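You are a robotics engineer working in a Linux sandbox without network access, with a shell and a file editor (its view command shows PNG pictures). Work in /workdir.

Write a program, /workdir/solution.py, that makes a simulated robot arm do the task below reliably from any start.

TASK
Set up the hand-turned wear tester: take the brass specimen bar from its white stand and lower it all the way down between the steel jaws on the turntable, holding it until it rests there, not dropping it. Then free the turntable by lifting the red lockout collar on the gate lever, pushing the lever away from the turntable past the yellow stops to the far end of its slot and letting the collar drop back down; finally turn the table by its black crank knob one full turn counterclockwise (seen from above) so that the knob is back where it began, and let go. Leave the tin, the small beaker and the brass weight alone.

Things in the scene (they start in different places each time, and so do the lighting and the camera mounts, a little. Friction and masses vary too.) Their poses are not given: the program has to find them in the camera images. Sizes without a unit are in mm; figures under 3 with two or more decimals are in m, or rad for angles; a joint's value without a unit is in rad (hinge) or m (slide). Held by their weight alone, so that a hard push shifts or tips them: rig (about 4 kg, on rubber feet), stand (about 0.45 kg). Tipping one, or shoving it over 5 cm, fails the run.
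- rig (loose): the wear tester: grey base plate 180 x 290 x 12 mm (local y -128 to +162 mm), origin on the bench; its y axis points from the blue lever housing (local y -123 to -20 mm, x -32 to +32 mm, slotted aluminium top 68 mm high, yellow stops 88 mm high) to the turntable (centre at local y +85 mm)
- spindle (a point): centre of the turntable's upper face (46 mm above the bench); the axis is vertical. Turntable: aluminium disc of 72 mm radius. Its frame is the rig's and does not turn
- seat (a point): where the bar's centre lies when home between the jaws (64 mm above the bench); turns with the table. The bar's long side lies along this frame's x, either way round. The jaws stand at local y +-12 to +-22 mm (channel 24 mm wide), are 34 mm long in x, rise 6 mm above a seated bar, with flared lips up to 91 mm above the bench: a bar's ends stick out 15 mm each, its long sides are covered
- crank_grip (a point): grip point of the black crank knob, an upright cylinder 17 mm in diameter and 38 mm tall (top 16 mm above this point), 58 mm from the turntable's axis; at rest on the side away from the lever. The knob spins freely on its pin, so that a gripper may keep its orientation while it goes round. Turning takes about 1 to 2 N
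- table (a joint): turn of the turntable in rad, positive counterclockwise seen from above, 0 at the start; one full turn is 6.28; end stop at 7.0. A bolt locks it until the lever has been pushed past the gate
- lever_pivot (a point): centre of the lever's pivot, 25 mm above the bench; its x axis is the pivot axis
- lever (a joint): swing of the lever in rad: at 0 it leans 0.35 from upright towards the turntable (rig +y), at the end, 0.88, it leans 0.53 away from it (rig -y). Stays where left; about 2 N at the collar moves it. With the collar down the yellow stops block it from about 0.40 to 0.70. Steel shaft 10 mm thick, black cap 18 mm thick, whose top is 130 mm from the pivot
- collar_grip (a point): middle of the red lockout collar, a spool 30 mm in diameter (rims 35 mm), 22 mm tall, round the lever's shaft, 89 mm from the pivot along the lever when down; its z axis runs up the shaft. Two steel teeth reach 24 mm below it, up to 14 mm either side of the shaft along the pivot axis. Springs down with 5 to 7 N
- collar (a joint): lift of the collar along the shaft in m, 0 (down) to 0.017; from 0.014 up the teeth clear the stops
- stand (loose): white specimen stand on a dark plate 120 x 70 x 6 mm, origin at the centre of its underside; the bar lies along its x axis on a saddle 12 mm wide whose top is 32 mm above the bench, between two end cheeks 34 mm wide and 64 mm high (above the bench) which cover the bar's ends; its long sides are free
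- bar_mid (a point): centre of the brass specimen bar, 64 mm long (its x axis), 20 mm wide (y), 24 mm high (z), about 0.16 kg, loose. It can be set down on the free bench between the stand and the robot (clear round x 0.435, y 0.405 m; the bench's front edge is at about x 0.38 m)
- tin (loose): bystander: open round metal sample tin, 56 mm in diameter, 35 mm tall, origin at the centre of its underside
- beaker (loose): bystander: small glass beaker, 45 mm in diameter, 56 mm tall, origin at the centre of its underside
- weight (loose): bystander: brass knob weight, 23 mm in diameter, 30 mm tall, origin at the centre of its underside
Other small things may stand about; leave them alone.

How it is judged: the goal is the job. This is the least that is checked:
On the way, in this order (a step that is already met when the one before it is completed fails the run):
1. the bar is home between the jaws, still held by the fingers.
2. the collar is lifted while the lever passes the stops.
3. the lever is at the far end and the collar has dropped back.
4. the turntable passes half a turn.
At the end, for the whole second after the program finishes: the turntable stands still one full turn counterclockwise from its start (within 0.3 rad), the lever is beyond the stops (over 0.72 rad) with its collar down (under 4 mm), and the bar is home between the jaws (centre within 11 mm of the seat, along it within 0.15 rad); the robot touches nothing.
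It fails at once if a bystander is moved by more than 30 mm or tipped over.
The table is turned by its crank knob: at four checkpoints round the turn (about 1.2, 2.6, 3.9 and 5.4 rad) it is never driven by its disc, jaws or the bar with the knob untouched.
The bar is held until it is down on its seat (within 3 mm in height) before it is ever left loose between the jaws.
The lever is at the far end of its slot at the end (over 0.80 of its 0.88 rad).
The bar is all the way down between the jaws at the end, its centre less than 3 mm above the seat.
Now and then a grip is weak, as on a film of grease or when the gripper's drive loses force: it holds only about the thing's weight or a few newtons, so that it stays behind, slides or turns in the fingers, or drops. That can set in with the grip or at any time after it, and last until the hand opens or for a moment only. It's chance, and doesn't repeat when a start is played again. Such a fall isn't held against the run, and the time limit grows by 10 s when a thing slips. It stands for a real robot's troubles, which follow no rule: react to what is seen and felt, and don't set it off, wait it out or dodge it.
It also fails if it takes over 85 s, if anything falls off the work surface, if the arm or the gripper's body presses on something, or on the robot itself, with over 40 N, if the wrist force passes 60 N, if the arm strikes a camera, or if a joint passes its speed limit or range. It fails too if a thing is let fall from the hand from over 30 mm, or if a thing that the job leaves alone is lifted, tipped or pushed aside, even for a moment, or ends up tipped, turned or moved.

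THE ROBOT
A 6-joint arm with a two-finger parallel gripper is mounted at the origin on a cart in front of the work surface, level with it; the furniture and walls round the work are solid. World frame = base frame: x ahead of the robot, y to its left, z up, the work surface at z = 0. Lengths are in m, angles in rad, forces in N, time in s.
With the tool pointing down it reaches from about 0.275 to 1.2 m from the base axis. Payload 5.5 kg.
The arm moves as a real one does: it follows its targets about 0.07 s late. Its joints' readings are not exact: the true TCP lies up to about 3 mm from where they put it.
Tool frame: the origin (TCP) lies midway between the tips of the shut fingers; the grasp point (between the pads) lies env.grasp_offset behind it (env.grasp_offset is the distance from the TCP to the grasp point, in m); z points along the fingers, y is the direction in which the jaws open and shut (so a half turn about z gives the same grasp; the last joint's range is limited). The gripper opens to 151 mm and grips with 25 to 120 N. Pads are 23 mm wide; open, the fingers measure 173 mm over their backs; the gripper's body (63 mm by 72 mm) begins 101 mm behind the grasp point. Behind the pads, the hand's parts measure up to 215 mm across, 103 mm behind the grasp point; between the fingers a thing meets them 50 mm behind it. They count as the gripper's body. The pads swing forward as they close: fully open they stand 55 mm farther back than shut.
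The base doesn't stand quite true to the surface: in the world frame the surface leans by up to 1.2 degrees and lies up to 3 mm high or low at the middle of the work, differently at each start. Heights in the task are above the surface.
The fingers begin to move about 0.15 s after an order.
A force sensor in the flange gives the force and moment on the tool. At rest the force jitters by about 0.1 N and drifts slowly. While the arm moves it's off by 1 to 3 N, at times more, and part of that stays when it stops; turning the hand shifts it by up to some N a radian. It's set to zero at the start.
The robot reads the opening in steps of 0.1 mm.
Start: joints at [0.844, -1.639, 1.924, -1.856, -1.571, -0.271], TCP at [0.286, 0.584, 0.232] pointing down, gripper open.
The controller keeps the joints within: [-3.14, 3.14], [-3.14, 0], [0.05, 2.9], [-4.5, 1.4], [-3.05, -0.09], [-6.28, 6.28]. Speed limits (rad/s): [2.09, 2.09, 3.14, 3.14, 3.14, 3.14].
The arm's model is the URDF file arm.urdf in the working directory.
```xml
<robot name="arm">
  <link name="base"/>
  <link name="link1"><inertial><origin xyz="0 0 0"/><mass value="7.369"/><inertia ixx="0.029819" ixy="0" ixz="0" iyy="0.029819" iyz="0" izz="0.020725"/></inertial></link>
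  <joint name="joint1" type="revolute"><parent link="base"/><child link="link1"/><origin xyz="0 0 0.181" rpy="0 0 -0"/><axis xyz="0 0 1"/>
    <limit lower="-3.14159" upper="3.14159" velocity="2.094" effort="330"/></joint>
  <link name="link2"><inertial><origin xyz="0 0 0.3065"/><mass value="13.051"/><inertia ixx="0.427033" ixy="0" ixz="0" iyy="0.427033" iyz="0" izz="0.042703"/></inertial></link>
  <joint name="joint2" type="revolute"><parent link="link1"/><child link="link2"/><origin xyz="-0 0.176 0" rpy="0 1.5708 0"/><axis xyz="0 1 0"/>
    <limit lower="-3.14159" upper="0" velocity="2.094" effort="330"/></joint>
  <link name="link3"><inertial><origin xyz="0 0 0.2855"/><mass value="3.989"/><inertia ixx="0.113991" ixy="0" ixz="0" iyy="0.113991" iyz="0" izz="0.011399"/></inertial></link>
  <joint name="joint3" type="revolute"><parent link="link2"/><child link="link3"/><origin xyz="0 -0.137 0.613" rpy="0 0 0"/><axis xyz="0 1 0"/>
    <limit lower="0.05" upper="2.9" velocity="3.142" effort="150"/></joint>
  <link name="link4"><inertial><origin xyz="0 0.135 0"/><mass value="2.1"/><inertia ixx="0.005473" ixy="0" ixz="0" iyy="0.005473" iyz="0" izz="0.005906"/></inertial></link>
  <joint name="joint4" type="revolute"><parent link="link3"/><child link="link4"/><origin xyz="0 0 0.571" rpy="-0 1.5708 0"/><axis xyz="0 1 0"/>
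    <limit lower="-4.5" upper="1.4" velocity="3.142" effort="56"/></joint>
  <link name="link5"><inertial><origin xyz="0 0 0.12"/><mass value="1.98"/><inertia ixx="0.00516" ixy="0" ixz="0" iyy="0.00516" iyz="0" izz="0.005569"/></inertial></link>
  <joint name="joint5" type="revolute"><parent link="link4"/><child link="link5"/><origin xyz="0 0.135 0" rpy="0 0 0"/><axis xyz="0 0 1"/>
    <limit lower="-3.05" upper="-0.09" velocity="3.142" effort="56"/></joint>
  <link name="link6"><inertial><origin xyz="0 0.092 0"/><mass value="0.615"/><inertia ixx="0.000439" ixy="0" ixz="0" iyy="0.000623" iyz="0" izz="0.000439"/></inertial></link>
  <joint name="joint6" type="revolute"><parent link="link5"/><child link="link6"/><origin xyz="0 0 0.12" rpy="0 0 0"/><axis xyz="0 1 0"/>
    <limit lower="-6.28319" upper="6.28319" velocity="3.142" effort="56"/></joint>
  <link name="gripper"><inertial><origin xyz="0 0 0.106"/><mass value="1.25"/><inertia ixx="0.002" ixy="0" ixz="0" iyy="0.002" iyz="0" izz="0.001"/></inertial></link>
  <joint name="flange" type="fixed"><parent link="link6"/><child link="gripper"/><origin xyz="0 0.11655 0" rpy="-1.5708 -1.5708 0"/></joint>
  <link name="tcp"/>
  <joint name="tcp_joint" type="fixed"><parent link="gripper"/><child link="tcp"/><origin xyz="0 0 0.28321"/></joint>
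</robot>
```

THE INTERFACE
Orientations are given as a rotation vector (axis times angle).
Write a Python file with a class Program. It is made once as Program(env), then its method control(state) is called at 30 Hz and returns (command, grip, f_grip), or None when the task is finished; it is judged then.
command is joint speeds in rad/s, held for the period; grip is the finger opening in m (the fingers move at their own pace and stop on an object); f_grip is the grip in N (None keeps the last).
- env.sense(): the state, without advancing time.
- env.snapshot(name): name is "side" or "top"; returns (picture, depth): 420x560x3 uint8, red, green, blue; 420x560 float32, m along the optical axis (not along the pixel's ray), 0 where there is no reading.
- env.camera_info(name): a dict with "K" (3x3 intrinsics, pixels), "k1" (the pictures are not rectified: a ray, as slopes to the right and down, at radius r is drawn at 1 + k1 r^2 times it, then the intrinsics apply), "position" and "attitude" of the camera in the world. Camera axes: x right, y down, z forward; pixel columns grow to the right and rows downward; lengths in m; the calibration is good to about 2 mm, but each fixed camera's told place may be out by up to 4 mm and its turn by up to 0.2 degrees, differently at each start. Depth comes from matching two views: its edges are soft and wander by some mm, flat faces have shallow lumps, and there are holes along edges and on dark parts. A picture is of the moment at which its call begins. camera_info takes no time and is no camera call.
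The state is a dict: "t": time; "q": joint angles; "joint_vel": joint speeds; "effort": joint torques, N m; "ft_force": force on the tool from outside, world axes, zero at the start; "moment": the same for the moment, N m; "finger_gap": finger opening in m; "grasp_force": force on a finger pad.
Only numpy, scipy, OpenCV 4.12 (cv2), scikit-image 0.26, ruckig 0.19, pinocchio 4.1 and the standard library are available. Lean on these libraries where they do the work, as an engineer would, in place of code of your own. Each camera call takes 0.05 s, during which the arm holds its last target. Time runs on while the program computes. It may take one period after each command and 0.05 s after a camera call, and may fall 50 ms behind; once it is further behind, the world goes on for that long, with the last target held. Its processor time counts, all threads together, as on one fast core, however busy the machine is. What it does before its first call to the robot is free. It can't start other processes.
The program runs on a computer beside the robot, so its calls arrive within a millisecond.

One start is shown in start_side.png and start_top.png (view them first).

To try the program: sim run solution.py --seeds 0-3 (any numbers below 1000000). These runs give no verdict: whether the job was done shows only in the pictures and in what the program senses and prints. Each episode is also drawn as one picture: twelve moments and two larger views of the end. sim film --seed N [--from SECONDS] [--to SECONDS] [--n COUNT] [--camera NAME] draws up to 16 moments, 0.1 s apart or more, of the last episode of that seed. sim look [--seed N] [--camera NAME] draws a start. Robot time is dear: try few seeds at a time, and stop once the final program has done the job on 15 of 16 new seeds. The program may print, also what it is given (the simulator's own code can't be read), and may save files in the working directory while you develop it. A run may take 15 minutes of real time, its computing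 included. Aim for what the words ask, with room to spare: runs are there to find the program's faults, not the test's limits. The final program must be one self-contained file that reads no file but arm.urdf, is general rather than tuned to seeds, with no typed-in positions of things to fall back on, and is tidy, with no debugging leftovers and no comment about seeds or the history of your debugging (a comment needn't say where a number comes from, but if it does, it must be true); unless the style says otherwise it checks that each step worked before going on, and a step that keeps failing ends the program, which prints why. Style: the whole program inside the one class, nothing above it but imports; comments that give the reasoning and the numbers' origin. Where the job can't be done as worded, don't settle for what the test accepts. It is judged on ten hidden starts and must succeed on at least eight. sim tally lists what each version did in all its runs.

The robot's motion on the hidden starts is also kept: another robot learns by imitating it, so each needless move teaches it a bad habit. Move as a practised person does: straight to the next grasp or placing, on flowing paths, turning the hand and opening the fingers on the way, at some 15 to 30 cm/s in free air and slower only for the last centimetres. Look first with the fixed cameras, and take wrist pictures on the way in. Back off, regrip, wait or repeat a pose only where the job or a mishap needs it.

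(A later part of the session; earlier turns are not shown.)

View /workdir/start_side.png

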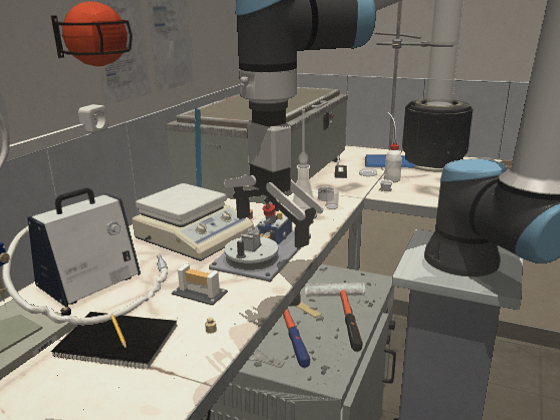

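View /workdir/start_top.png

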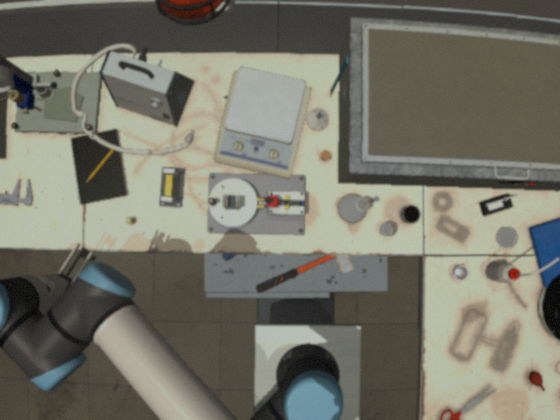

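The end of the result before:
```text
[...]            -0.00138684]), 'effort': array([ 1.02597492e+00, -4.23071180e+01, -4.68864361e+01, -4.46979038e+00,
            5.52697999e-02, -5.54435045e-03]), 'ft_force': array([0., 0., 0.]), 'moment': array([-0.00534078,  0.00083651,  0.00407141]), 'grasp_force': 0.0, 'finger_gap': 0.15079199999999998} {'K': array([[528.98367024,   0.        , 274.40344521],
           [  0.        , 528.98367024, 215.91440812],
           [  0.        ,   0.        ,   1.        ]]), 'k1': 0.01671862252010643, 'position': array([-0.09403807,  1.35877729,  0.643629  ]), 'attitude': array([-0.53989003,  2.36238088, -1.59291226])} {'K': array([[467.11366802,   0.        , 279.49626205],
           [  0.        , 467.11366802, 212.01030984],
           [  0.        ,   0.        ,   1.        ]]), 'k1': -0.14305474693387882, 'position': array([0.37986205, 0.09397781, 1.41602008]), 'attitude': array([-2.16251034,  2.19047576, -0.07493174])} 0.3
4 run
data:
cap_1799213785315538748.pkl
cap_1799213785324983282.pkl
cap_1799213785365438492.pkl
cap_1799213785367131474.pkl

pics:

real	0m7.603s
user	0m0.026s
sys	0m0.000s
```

```bash
cd /workdir; cat > dev/v.py <<'E'
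import numpy as np, pickle, glob, cv2
from scipy.spatial.transform import Rotation as R
def proj(info,P):
    c=(np.atleast_2d(P)-info['position'])@R.from_rotvec(info['attitude']).as_matrix()
    s=c[:,:2]/c[:,2:]; s=s*(1+info['k1']*(s**2).sum(1,keepdims=True))
    return s*info['K'][0,0]+info['K'][:2,2]
def cloud(info,d):
    v,u=np.mgrid[:420,:560]; s=np.stack([(u-info['K'][0,2]),(v-info['K'][1,2])],-1)/info['K'][0,0]; t=s.copy()
    for i in range(10): t=s/(1+info['k1']*(t**2).sum(-1,keepdims=True))
    c=np.dstack([t*d[...,None],d])
    return c@R.from_rotvec(info['attitude']).as_matrix().T+info['position']
if __name__=='__main__':
  for n,(w,h,k) in {'top':(190,100,5),'side':(160,120,6)}.items():
    rows=[]
    for f in sorted(glob.glob('data/cap*'))[:4]:
        d=pickle.load(open(f,'rb'))
        u,v=proj(d[n+'_info'],[.5,.27 if n=='top' else .3,.05])[0].astype(int)
        im,dep=d[n][0]; z=cloud(d[n+'_info'],dep)[...,2]
        zc=cv2.applyColorMap(np.clip((z+.01)/.16*255,0,255).astype('u1'),cv2.COLORMAP_TURBO); zc[dep==0]=0
        c=lambda a:cv2.resize(a[v-h//2:v+h//2,u-w//2:u+w//2],None,fx=k,fy=k,interpolation=cv2.INTER_NEAREST if a is zc else cv2.INTER_CUBIC)
        rows.append(np.hstack([c(im[...,::-1]),c(zc)]))
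        print(n,np.std(d[n][0][0].astype(float)-d[n][1][0]),np.median(abs(d[n][0][1]-d[n][1][1])))
    cv2.imwrite(f'pics/{n}_a.png',np.vstack(rows[:2]));cv2.imwrite(f'pics/{n}_b.png',np.vstack(rows[2:]))
E
python3 dev/v.py
```

View /workdir/pics/top_a.png

View /workdir/pics/side_a.png

View /workdir/pics/top_b.png

View /workdir/pics/side_b.png

```text
top 2.7459818373999605 0.0029909313
top 2.716668289815894 0.0030674934
top 2.753019603891665 0.0030745268
top 2.6707371216322247 0.0030052066
side 2.120120030059146 0.0034994185
side 2.241656681353131 0.0035131574
side 2.127012176835373 0.0034476519
side 2.1661046489489864 0.0034824014
```

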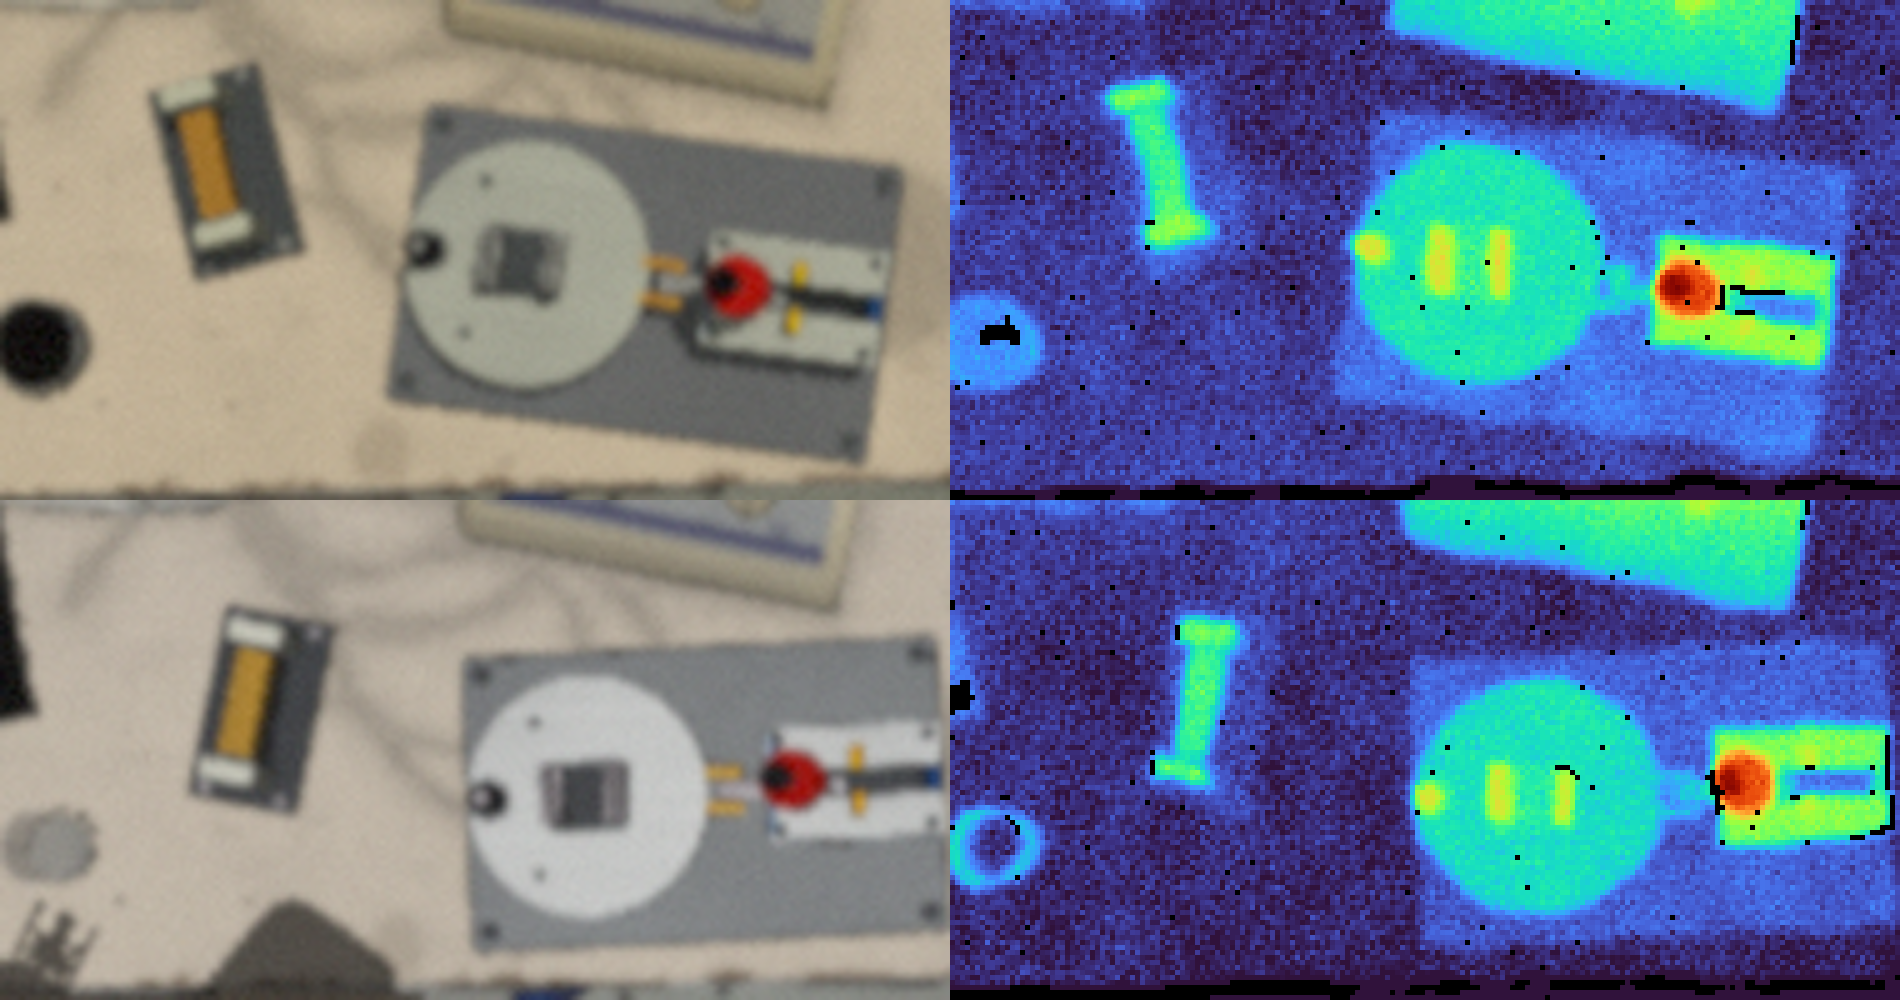

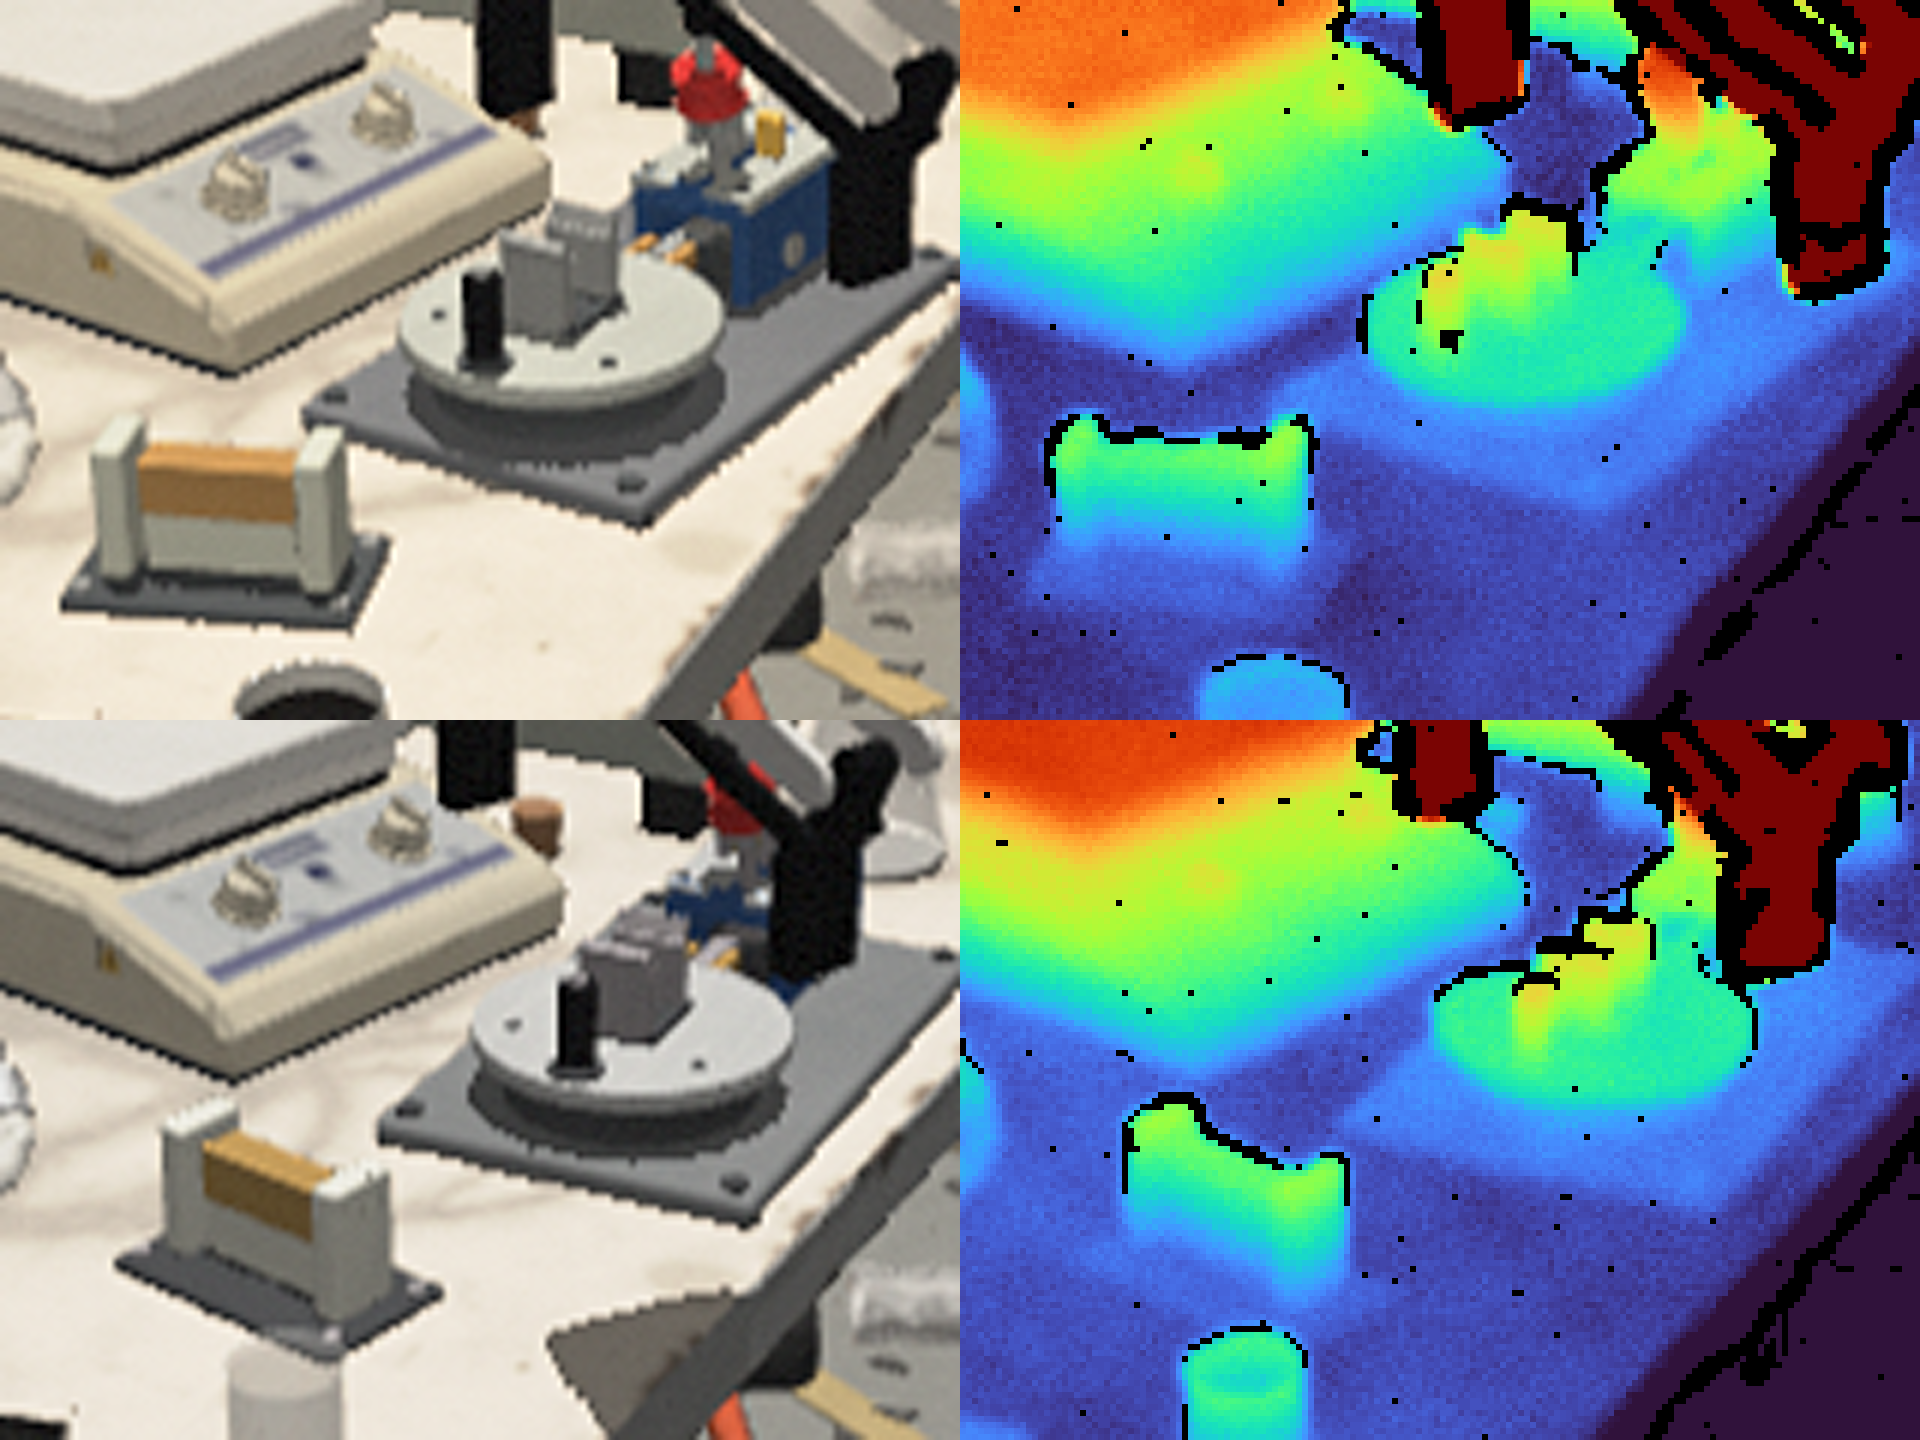

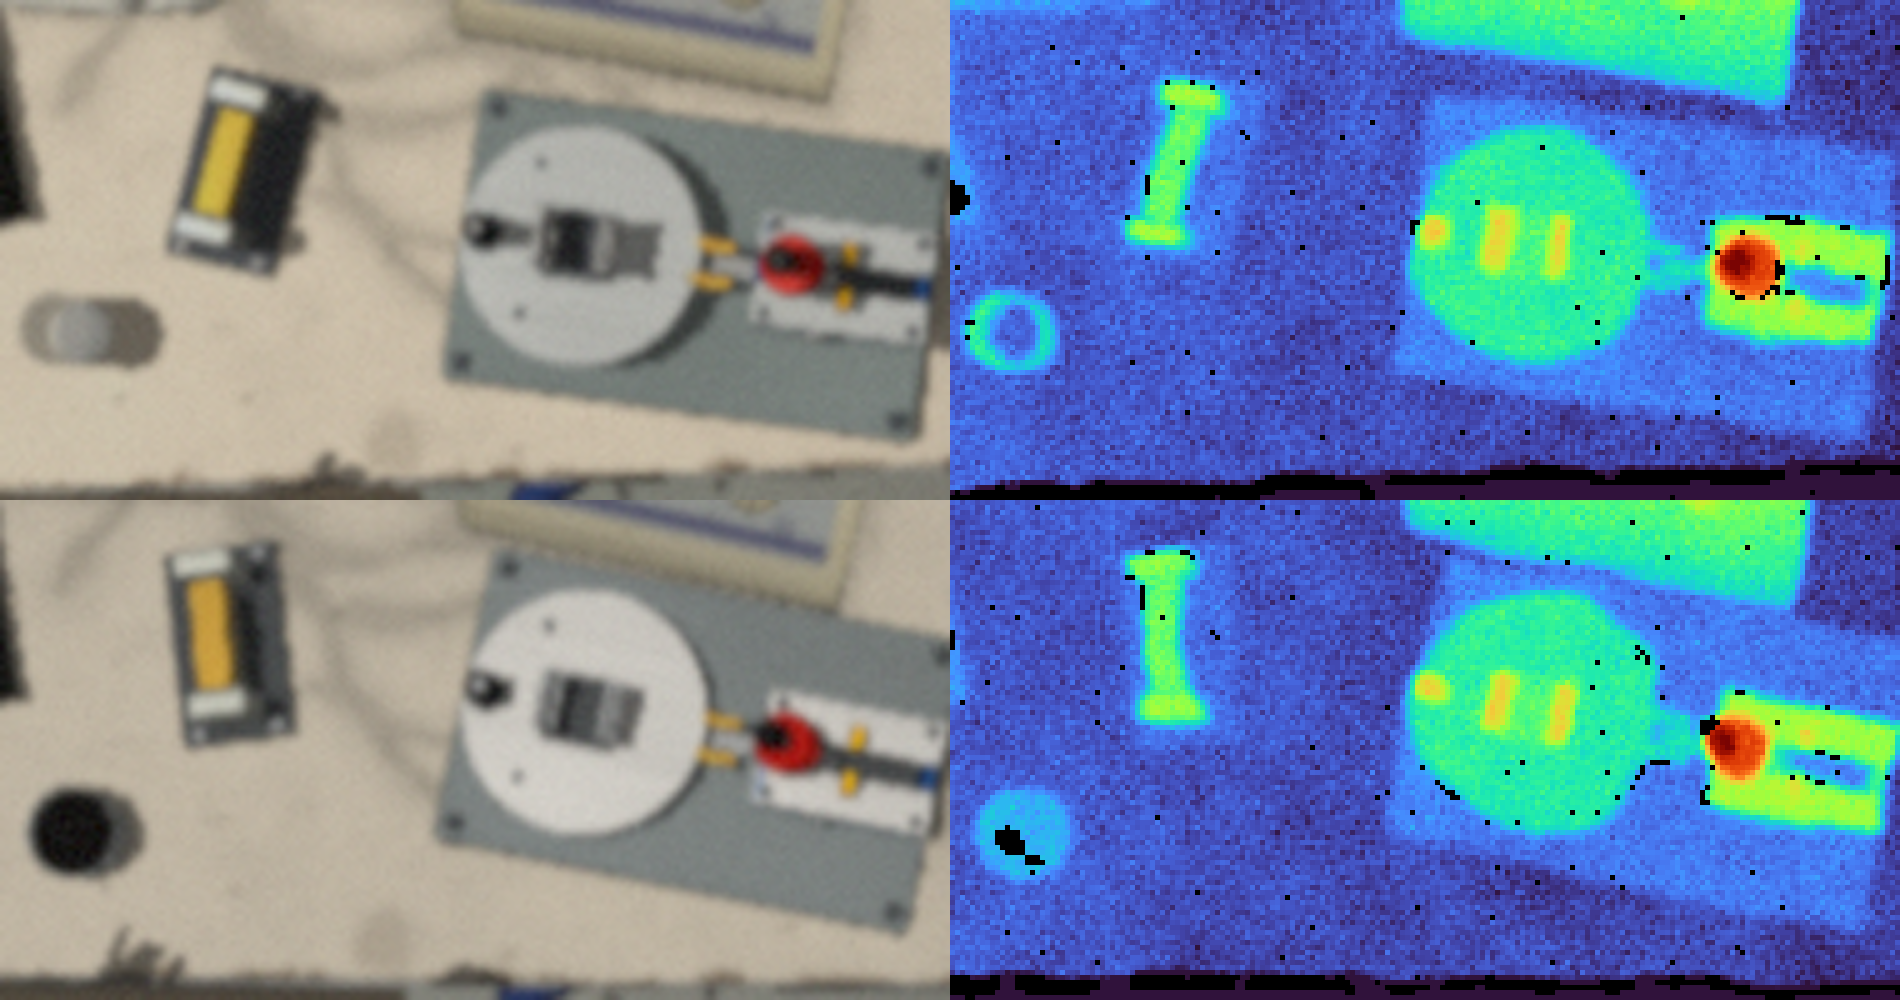

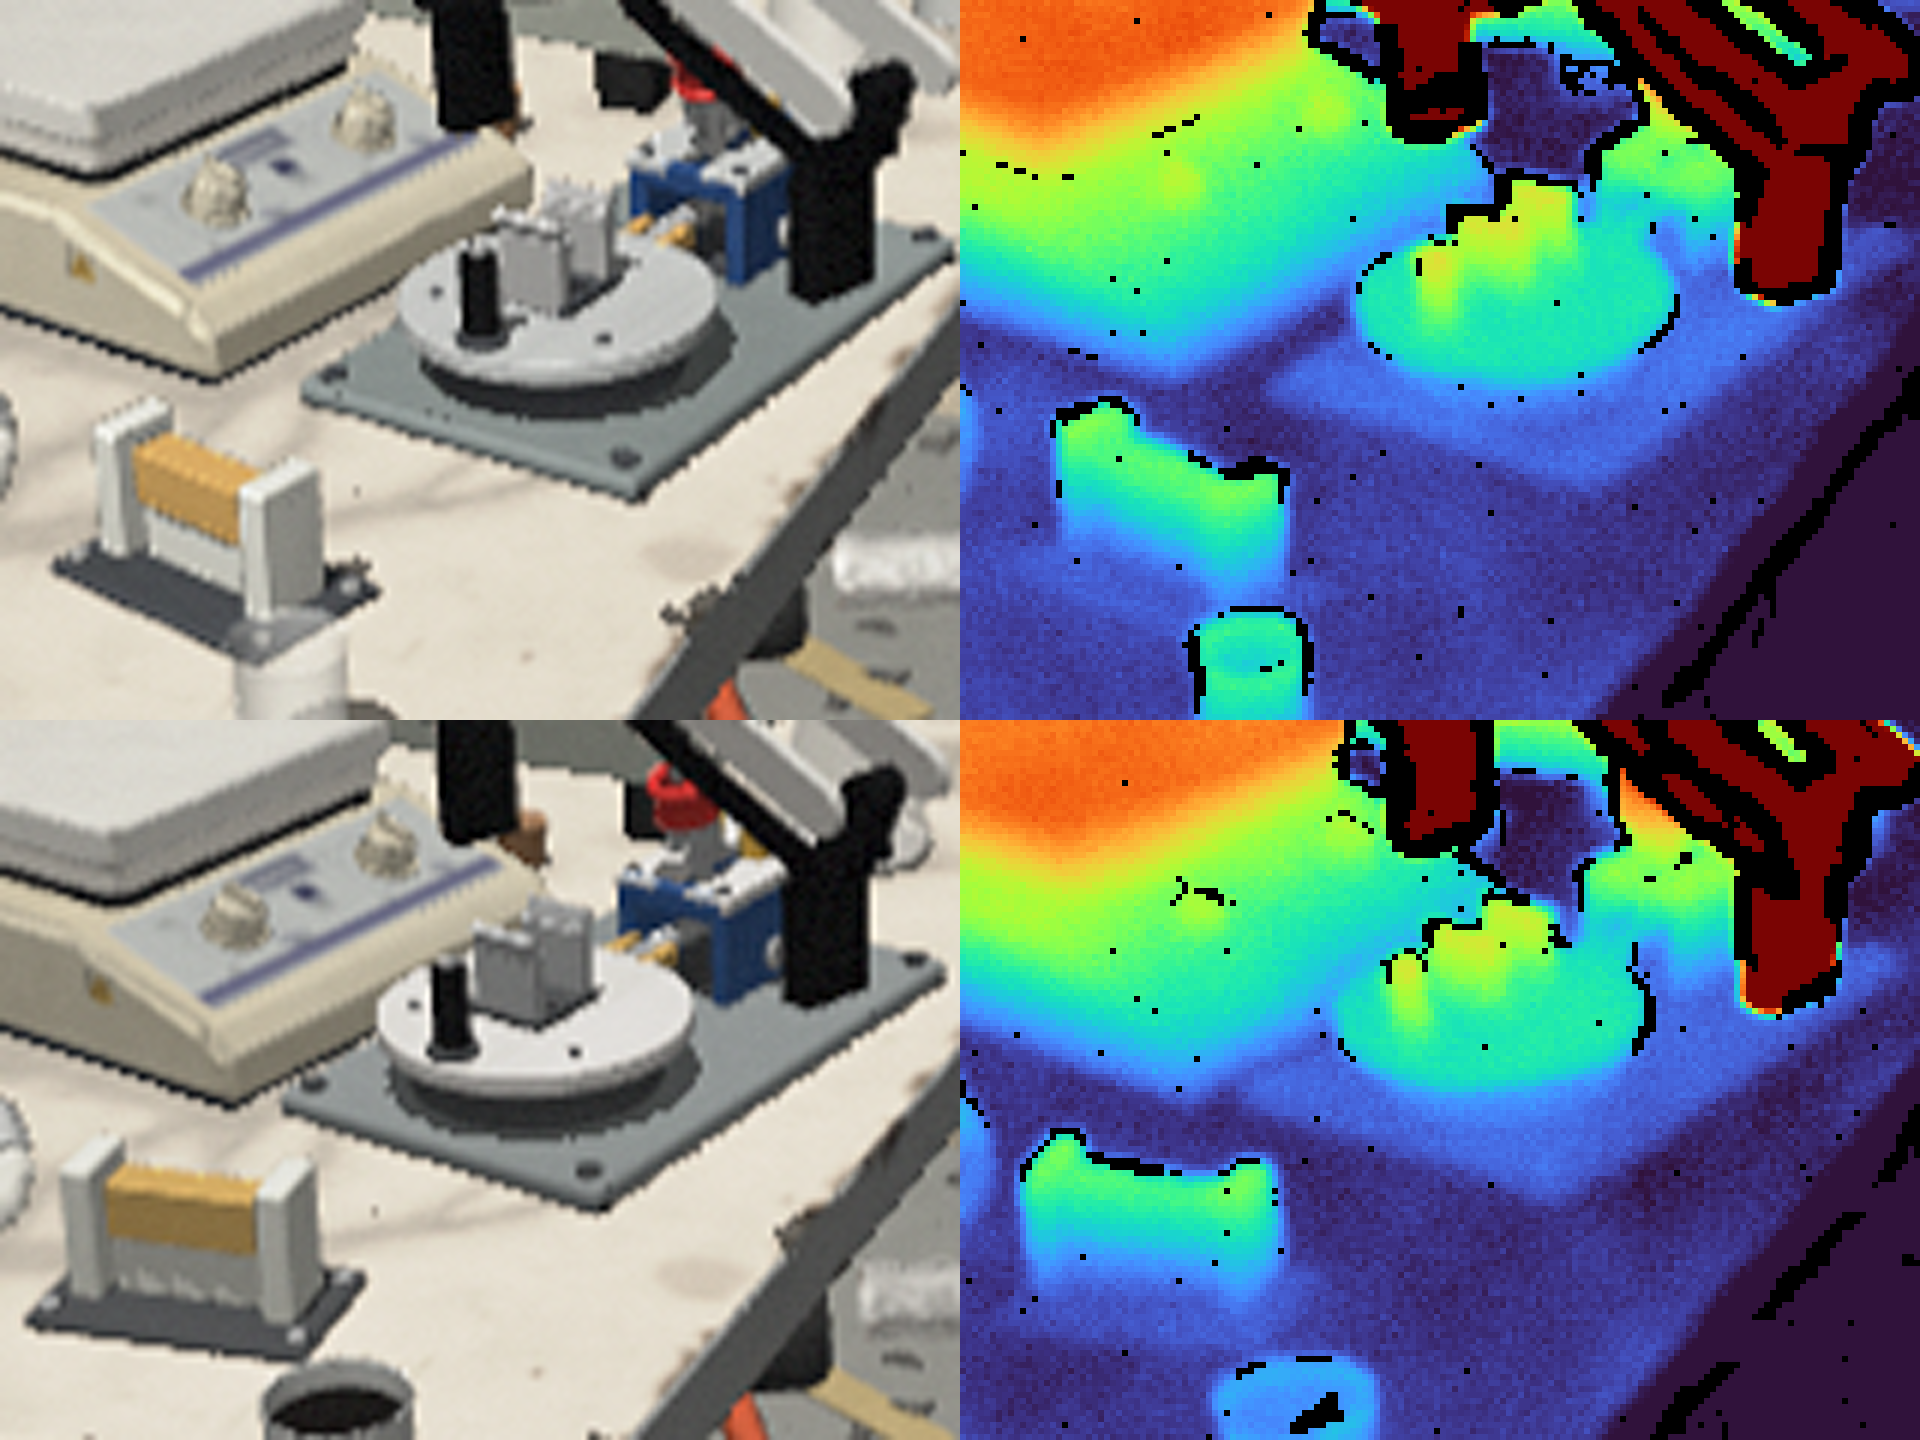

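```bash
cd /workdir; cat > dev/probe.py <<'E'
import numpy as np, pickle, time, pinocchio as pin
from scipy.spatial.transform import Rotation as Rot
class Program:
    def __init__(s, env):
        s.m=pin.buildModelFromUrdf('arm.urdf'); s.d=s.m.createData(); s.f=s.m.getFrameId('tcp')
        s.env=env; s.st=env.sense(); s.q=s.st['q'].copy(); s.g=.151; s.gen=s.run(); s.log=[]; s.pics=[]
        T=s.fk(s.q); s.x=np.r_[T.translation,np.arctan2(T.rotation[1,0],T.rotation[0,0])]; print(T,s.x)
    def fk(s,q):
        pin.framesForwardKinematics(s.m,s.d,q); return s.d.oMf[s.f].copy()
    def step(s,x):
        s.x=x; R=Rot.from_euler('ZX',[x[3],np.pi]).as_matrix(); q=s.q.copy()
        for i in range(3):
            T=s.fk(q); J=pin.computeFrameJacobian(s.m,s.d,q,s.f,pin.LOCAL_WORLD_ALIGNED)
            q+=np.linalg.solve(J,np.r_[x[:3]-T.translation,pin.log3(R@T.rotation.T)])
        v=(q-s.q)*30; s.q=q
        s.log.append(np.r_[s.st['t'],x[:3],s.fk(s.st['q']).translation,s.st['ft_force'],s.st['finger_gap'],s.st['grasp_force'],s.g])
        yield v,s.g,25
    def go(s,x,T):
        a=s.x.copy(); n=int(T*30)
        for i in range(1,n+1):
            u=i/n; yield from s.step(a+(np.array(x)-a)*(10*u**3-15*u**4+6*u**5))
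    def snap(s):
        s.pics.append(dict(side=s.env.snapshot('side'),top=s.env.snapshot('top'),T=s.fk(s.st['q']).homogeneous,g=s.st['finger_gap']))
    def run(s):
        yield from s.go([.3,.7,.3,np.radians(30)+np.pi*round((s.x[3]-np.radians(120))/np.pi)+np.pi/2],1.5)
        for g in (.151,.09,.064,.035,.0):
            s.g=g; yield from s.go(s.x,1.0); s.snap()
        y=np.pi*round(s.x[3]/np.pi); s.g=.02
        yield from s.go([.435,.405,.15,y],2)
        yield from s.go([.435,.405,.015,y],1.5); s.snap()
        for g in (.02,.064):
            s.g=g
            yield from s.go([.435,.405,.012,y],1)
            F0=s.st['ft_force'].copy()
            while s.st['ft_force'][2]-F0[2]<8 and s.x[2]>-.02: yield from s.step(s.x-[0,0,.008/30,0])
            yield from s.go(s.x,.5)
            yield from s.go([.435,.405,.015,y],.5)
        s.g=.09
        yield from s.go([.435,.405,.015,y],.7); s.snap()
        s.g=.064
        yield from s.go([.435,.405,.1,y+np.pi/2],1.5); s.snap()
        yield from s.go([.5,.2,.18,y+np.pi/2],1.5); s.snap()
        yield from s.go([.5,.05,.2,y+np.pi/2],1.5); s.snap()
        pickle.dump((np.array(s.log),s.pics,{n:s.env.camera_info(n) for n in('side','top')}),open('data/probe.pkl','wb'))
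    def control(s,st):
        s.st=st; return next(s.gen,None)
E
sim run dev/probe.py --seeds 0; cat > dev/p2.py <<'E'
import sys; sys.path.insert(0,'dev')
from v import *
np.set_printoptions(precision=1,suppress=True,linewidth=200,threshold=99999)
L,P,I=pickle.load(open('data/probe.pkl','rb'))
cv2.imwrite('pics/g.png',np.vstack([np.hstack([p['side'][0] for p in P[i:i+3]]) for i in (0,3,6)])[...,::-1])
cv2.imwrite('pics/t.png',np.vstack([np.hstack([p['top'][0] for p in P[i:i+3]]) for i in (4,7)])[...,::-1])
k=np.array([1]+[1e3]*6+[1]*3+[1e3,1,1e3])
print((L*k)[70:105,[0,10,11,12]].T)
i=np.where(L[:,9]>3)[0]; 
for a in np.split(i,np.where(np.diff(i)>1)[0]+1): print((L*k)[a[0]-4:a[0]+12].round(2).tolist())
print((L*k)[::12,[0,7,8,9]].T)
E
python3 dev/p2.py | sed 's/\], \[/\n/g'
```

View /workdir/pics/g.png

View /workdir/pics/t.png

```text
seed 0: ran (23.86 s, 0.06 s of it while the program computed)
  peaks (forces smoothed over 0.04 s; joint_speed as a share of its limit): {'wrist_N': 25.94, 'joint_speed': 0.62}
  printed:
      R =
        0.440172     0.897914   1.1379e-06
        0.897914    -0.440172 -8.26905e-06
    -6.92402e-06  4.66154e-06           -1
      p = 0.286129  0.58365 0.232009
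     [0.28612888 0.58365001 0.23200856 1.11500626]
seed 0 drawn, picture: /workdir/pics/film_5_0.png
1 run
[[  2.3   2.4   2.4   2.4   2.5   2.5   2.6   2.7   2.7   2.7   2.8   2.8   2.8   2.9   2.9   2.9   3.    3.    3.    3.1   3.1   3.1   3.2   3.2   3.2   3.3   3.3   3.3   3.4   3.4   3.4   3.5
    3.5   3.5   3.6]
 [150.8 150.8 150.8 150.8 150.8 150.8 150.8 150.8 150.8 150.8 149.6 146.4 142.8 138.7 134.3 129.5 124.3 118.8 112.8 106.6 100.   93.1  90.3  90.   90.   90.   90.   90.   90.   90.   90.   90.
   90.   90.   90. ]
 [  0.    0.    0.    0.    0.    0.    0.    0.    0.    0.    0.    0.    0.    0.    0.    0.    0.    0.    0.    0.    0.    0.    0.    0.    0.    0.    0.    0.    0.    0.    0.    0.
    0.    0.    0. ]
 [151.  151.  151.  151.  151.   90.   90.   90.   90.   90.   90.   90.   90.   90.   90.   90.   90.   90.   90.   90.   90.   90.   90.   90.   90.   90.   90.   90.   90.   90.   90.   90.
   90.   90.   90. ]]
[[12.23, 435.0, 405.0, 6.67, 435.0, 405.0, 7.44, -7.25, -7.55, -0.0, 19.98, 0.0, 20.0
12.27, 435.0, 405.0, 6.4, 435.0, 405.0, 7.18, -7.66, -7.83, -0.17, 19.98, 0.0, 20.0
12.3, 435.0, 405.0, 6.13, 435.0, 405.0, 6.91, -7.68, -7.37, -0.23, 19.98, 0.0, 20.0
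12.33, 435.0, 405.0, 5.87, 435.0, 405.0, 6.64, -7.35, -7.25, 0.34, 19.98, 0.0, 20.0
12.37, 435.0, 405.0, 5.87, 435.04, 405.05, 6.42, -11.33, -8.11, 9.55, 19.98, 4.55, 20.0
12.4, 435.0, 405.0, 5.87, 435.09, 405.16, 6.34, -15.48, -9.96, 17.53, 19.98, 8.71, 20.0
12.43, 435.0, 405.0, 5.87, 435.11, 405.22, 6.32, -16.58, -10.87, 19.3, 19.98, 9.63, 20.0
12.47, 435.0, 405.0, 5.87, 435.11, 405.22, 6.33, -16.24, -10.97, 18.55, 19.98, 9.22, 20.0
12.5, 435.0, 405.0, 5.87, 435.11, 405.22, 6.34, -15.71, -11.1, 17.88, 19.98, 8.82, 20.0
12.53, 435.0, 405.0, 5.87, 435.11, 405.22, 6.34, -15.63, -10.84, 17.35, 19.98, 8.58, 20.0
12.57, 435.0, 405.0, 5.87, 435.1, 405.21, 6.35, -15.51, -10.85, 16.87, 19.98, 8.46, 20.0
12.6, 435.0, 405.0, 5.87, 435.11, 405.21, 6.35, -15.2, -11.0, 16.96, 19.98, 8.4, 20.0
12.63, 435.0, 405.0, 5.87, 435.1, 405.21, 6.35, -15.53, -10.82, 17.09, 19.98, 8.37, 20.0
12.67, 435.0, 405.0, 5.87, 435.1, 405.21, 6.35, -15.66, -11.01, 16.82, 19.98, 8.36, 20.0
12.7, 435.0, 405.0, 5.87, 435.11, 405.21, 6.35, -15.3, -10.78, 16.73, 19.98, 8.35, 20.0
12.73, 435.0, 405.0, 5.87, 435.1, 405.21, 6.35, -15.64, -10.84, 16.69, 19.98, 8.34, 20.0]]
[[15.73, 435.0, 405.0, 0.8, 435.0, 405.0, 1.58, -6.81, -7.7, 0.15, 63.96, 0.0, 64.0
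15.77, 435.0, 405.0, 0.53, 435.0, 405.0, 1.31, -7.02, -7.88, 0.18, 63.96, 0.0, 64.0
15.8, 435.0, 405.0, 0.27, 435.0, 405.0, 1.04, -7.22, -7.54, -0.18, 63.96, 0.0, 64.0
15.83, 435.0, 405.0, -0.0, 435.0, 405.0, 0.77, -7.3, -7.55, 0.1, 63.96, 0.0, 64.0
15.87, 435.0, 405.0, -0.27, 435.0, 405.0, 0.51, -8.18, -7.88, 3.71, 63.96, 2.29, 64.0
15.9, 435.0, 405.0, -0.27, 435.07, 405.09, 0.37, -13.83, -11.19, 15.46, 63.96, 7.86, 64.0
15.93, 435.0, 405.0, -0.27, 435.12, 405.15, 0.3, -17.26, -13.26, 23.02, 63.96, 11.55, 64.0
15.97, 435.0, 405.0, -0.27, 435.13, 405.18, 0.28, -18.49, -14.33, 24.56, 63.96, 12.36, 64.0
16.0, 435.0, 405.0, -0.27, 435.14, 405.18, 0.3, -18.16, -14.33, 23.65, 63.96, 11.82, 64.0
16.03, 435.0, 405.0, -0.27, 435.14, 405.18, 0.31, -17.87, -14.2, 22.72, 63.96, 11.34, 64.0
16.07, 435.0, 405.0, -0.27, 435.13, 405.18, 0.31, -17.56, -14.15, 21.88, 63.96, 11.08, 64.0
16.1, 435.0, 405.0, -0.27, 435.13, 405.17, 0.32, -17.27, -13.83, 22.04, 63.96, 10.94, 64.0
16.13, 435.0, 405.0, -0.27, 435.13, 405.17, 0.32, -17.62, -13.91, 21.73, 63.96, 10.87, 64.0
16.17, 435.0, 405.0, -0.27, 435.13, 405.17, 0.32, -17.43, -13.87, 21.72, 63.96, 10.84, 64.0
16.2, 435.0, 405.0, -0.27, 435.13, 405.17, 0.32, -17.43, -13.89, 21.5, 63.96, 10.82, 64.0
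16.23, 435.0, 405.0, -0.27, 435.13, 405.17, 0.32, -17.4, -13.68, 21.53, 63.96, 10.82, 64.0]]
[[  0.    0.4   0.8   1.2   1.6   2.    2.4   2.9   3.3   3.8   4.2   4.6   5.1   5.5   6.    6.4   6.8   7.3   7.7   8.1   8.5   8.9   9.3   9.7  10.1  10.5  11.   11.4  11.8  12.2  12.6  13.
   13.4  13.8  14.2  14.6  15.   15.4  15.8  16.2  16.6  17.   17.4  17.9  18.3  18.7  19.1  19.6  20.   20.4  20.8  21.3  21.7  22.1]
 [  0.   -1.1  -3.6  -4.5  -5.8  -5.7  -5.7  -5.4  -5.5  -5.6  -5.7  -5.5  -5.6  -5.8  -5.4  -5.7  -5.6  -6.2  -7.2  -7.4  -7.3  -7.5  -7.5  -7.2  -6.8  -7.3  -7.1  -8.   -7.2  -7.1 -15.2  -9.8
   -8.1  -7.9  -7.7  -7.8  -7.7  -7.6  -7.2 -17.4  -7.5  -7.2  -7.4  -7.   -5.2  -1.8   0.4   0.5   0.4   0.5   0.3  -0.3  -0.2   0.2]
 [  0.   -0.8  -0.1  -0.1  -1.5  -1.9  -1.5  -1.8  -1.6  -1.7  -1.6  -1.5  -1.7  -1.7  -1.7  -1.8  -1.6  -1.2  -1.1  -4.3  -6.9  -8.3  -8.1  -7.8  -7.6  -7.3  -7.4  -7.8  -7.6  -7.8 -11.   -9.4
   -7.9  -8.1  -7.5  -7.6  -7.8  -8.1  -7.5 -13.9  -7.6  -8.3  -8.2  -7.5 -10.3 -12.9 -12.1 -10.2 -11.  -12.6 -12.2  -9.9 -12.2 -13.1]
 [  0.    0.   -0.8  -0.5  -0.6  -0.3  -0.4  -0.5  -0.5  -0.6  -0.3  -0.5  -0.6  -0.7  -0.3  -0.5  -0.2  -0.1  -0.6   0.5  -0.4  -0.6   0.7   0.1   0.2   0.1  -0.2  -0.   -0.    0.   17.    4.6
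   -0.2  -0.1  -0.    0.1  -0.2   0.2  -0.2  21.5  -0.8  -0.4  -0.1  -1.3  -0.4  -0.8  -0.   -1.   -1.1   0.6   0.2  -0.7  -0.1   0.5]]
```

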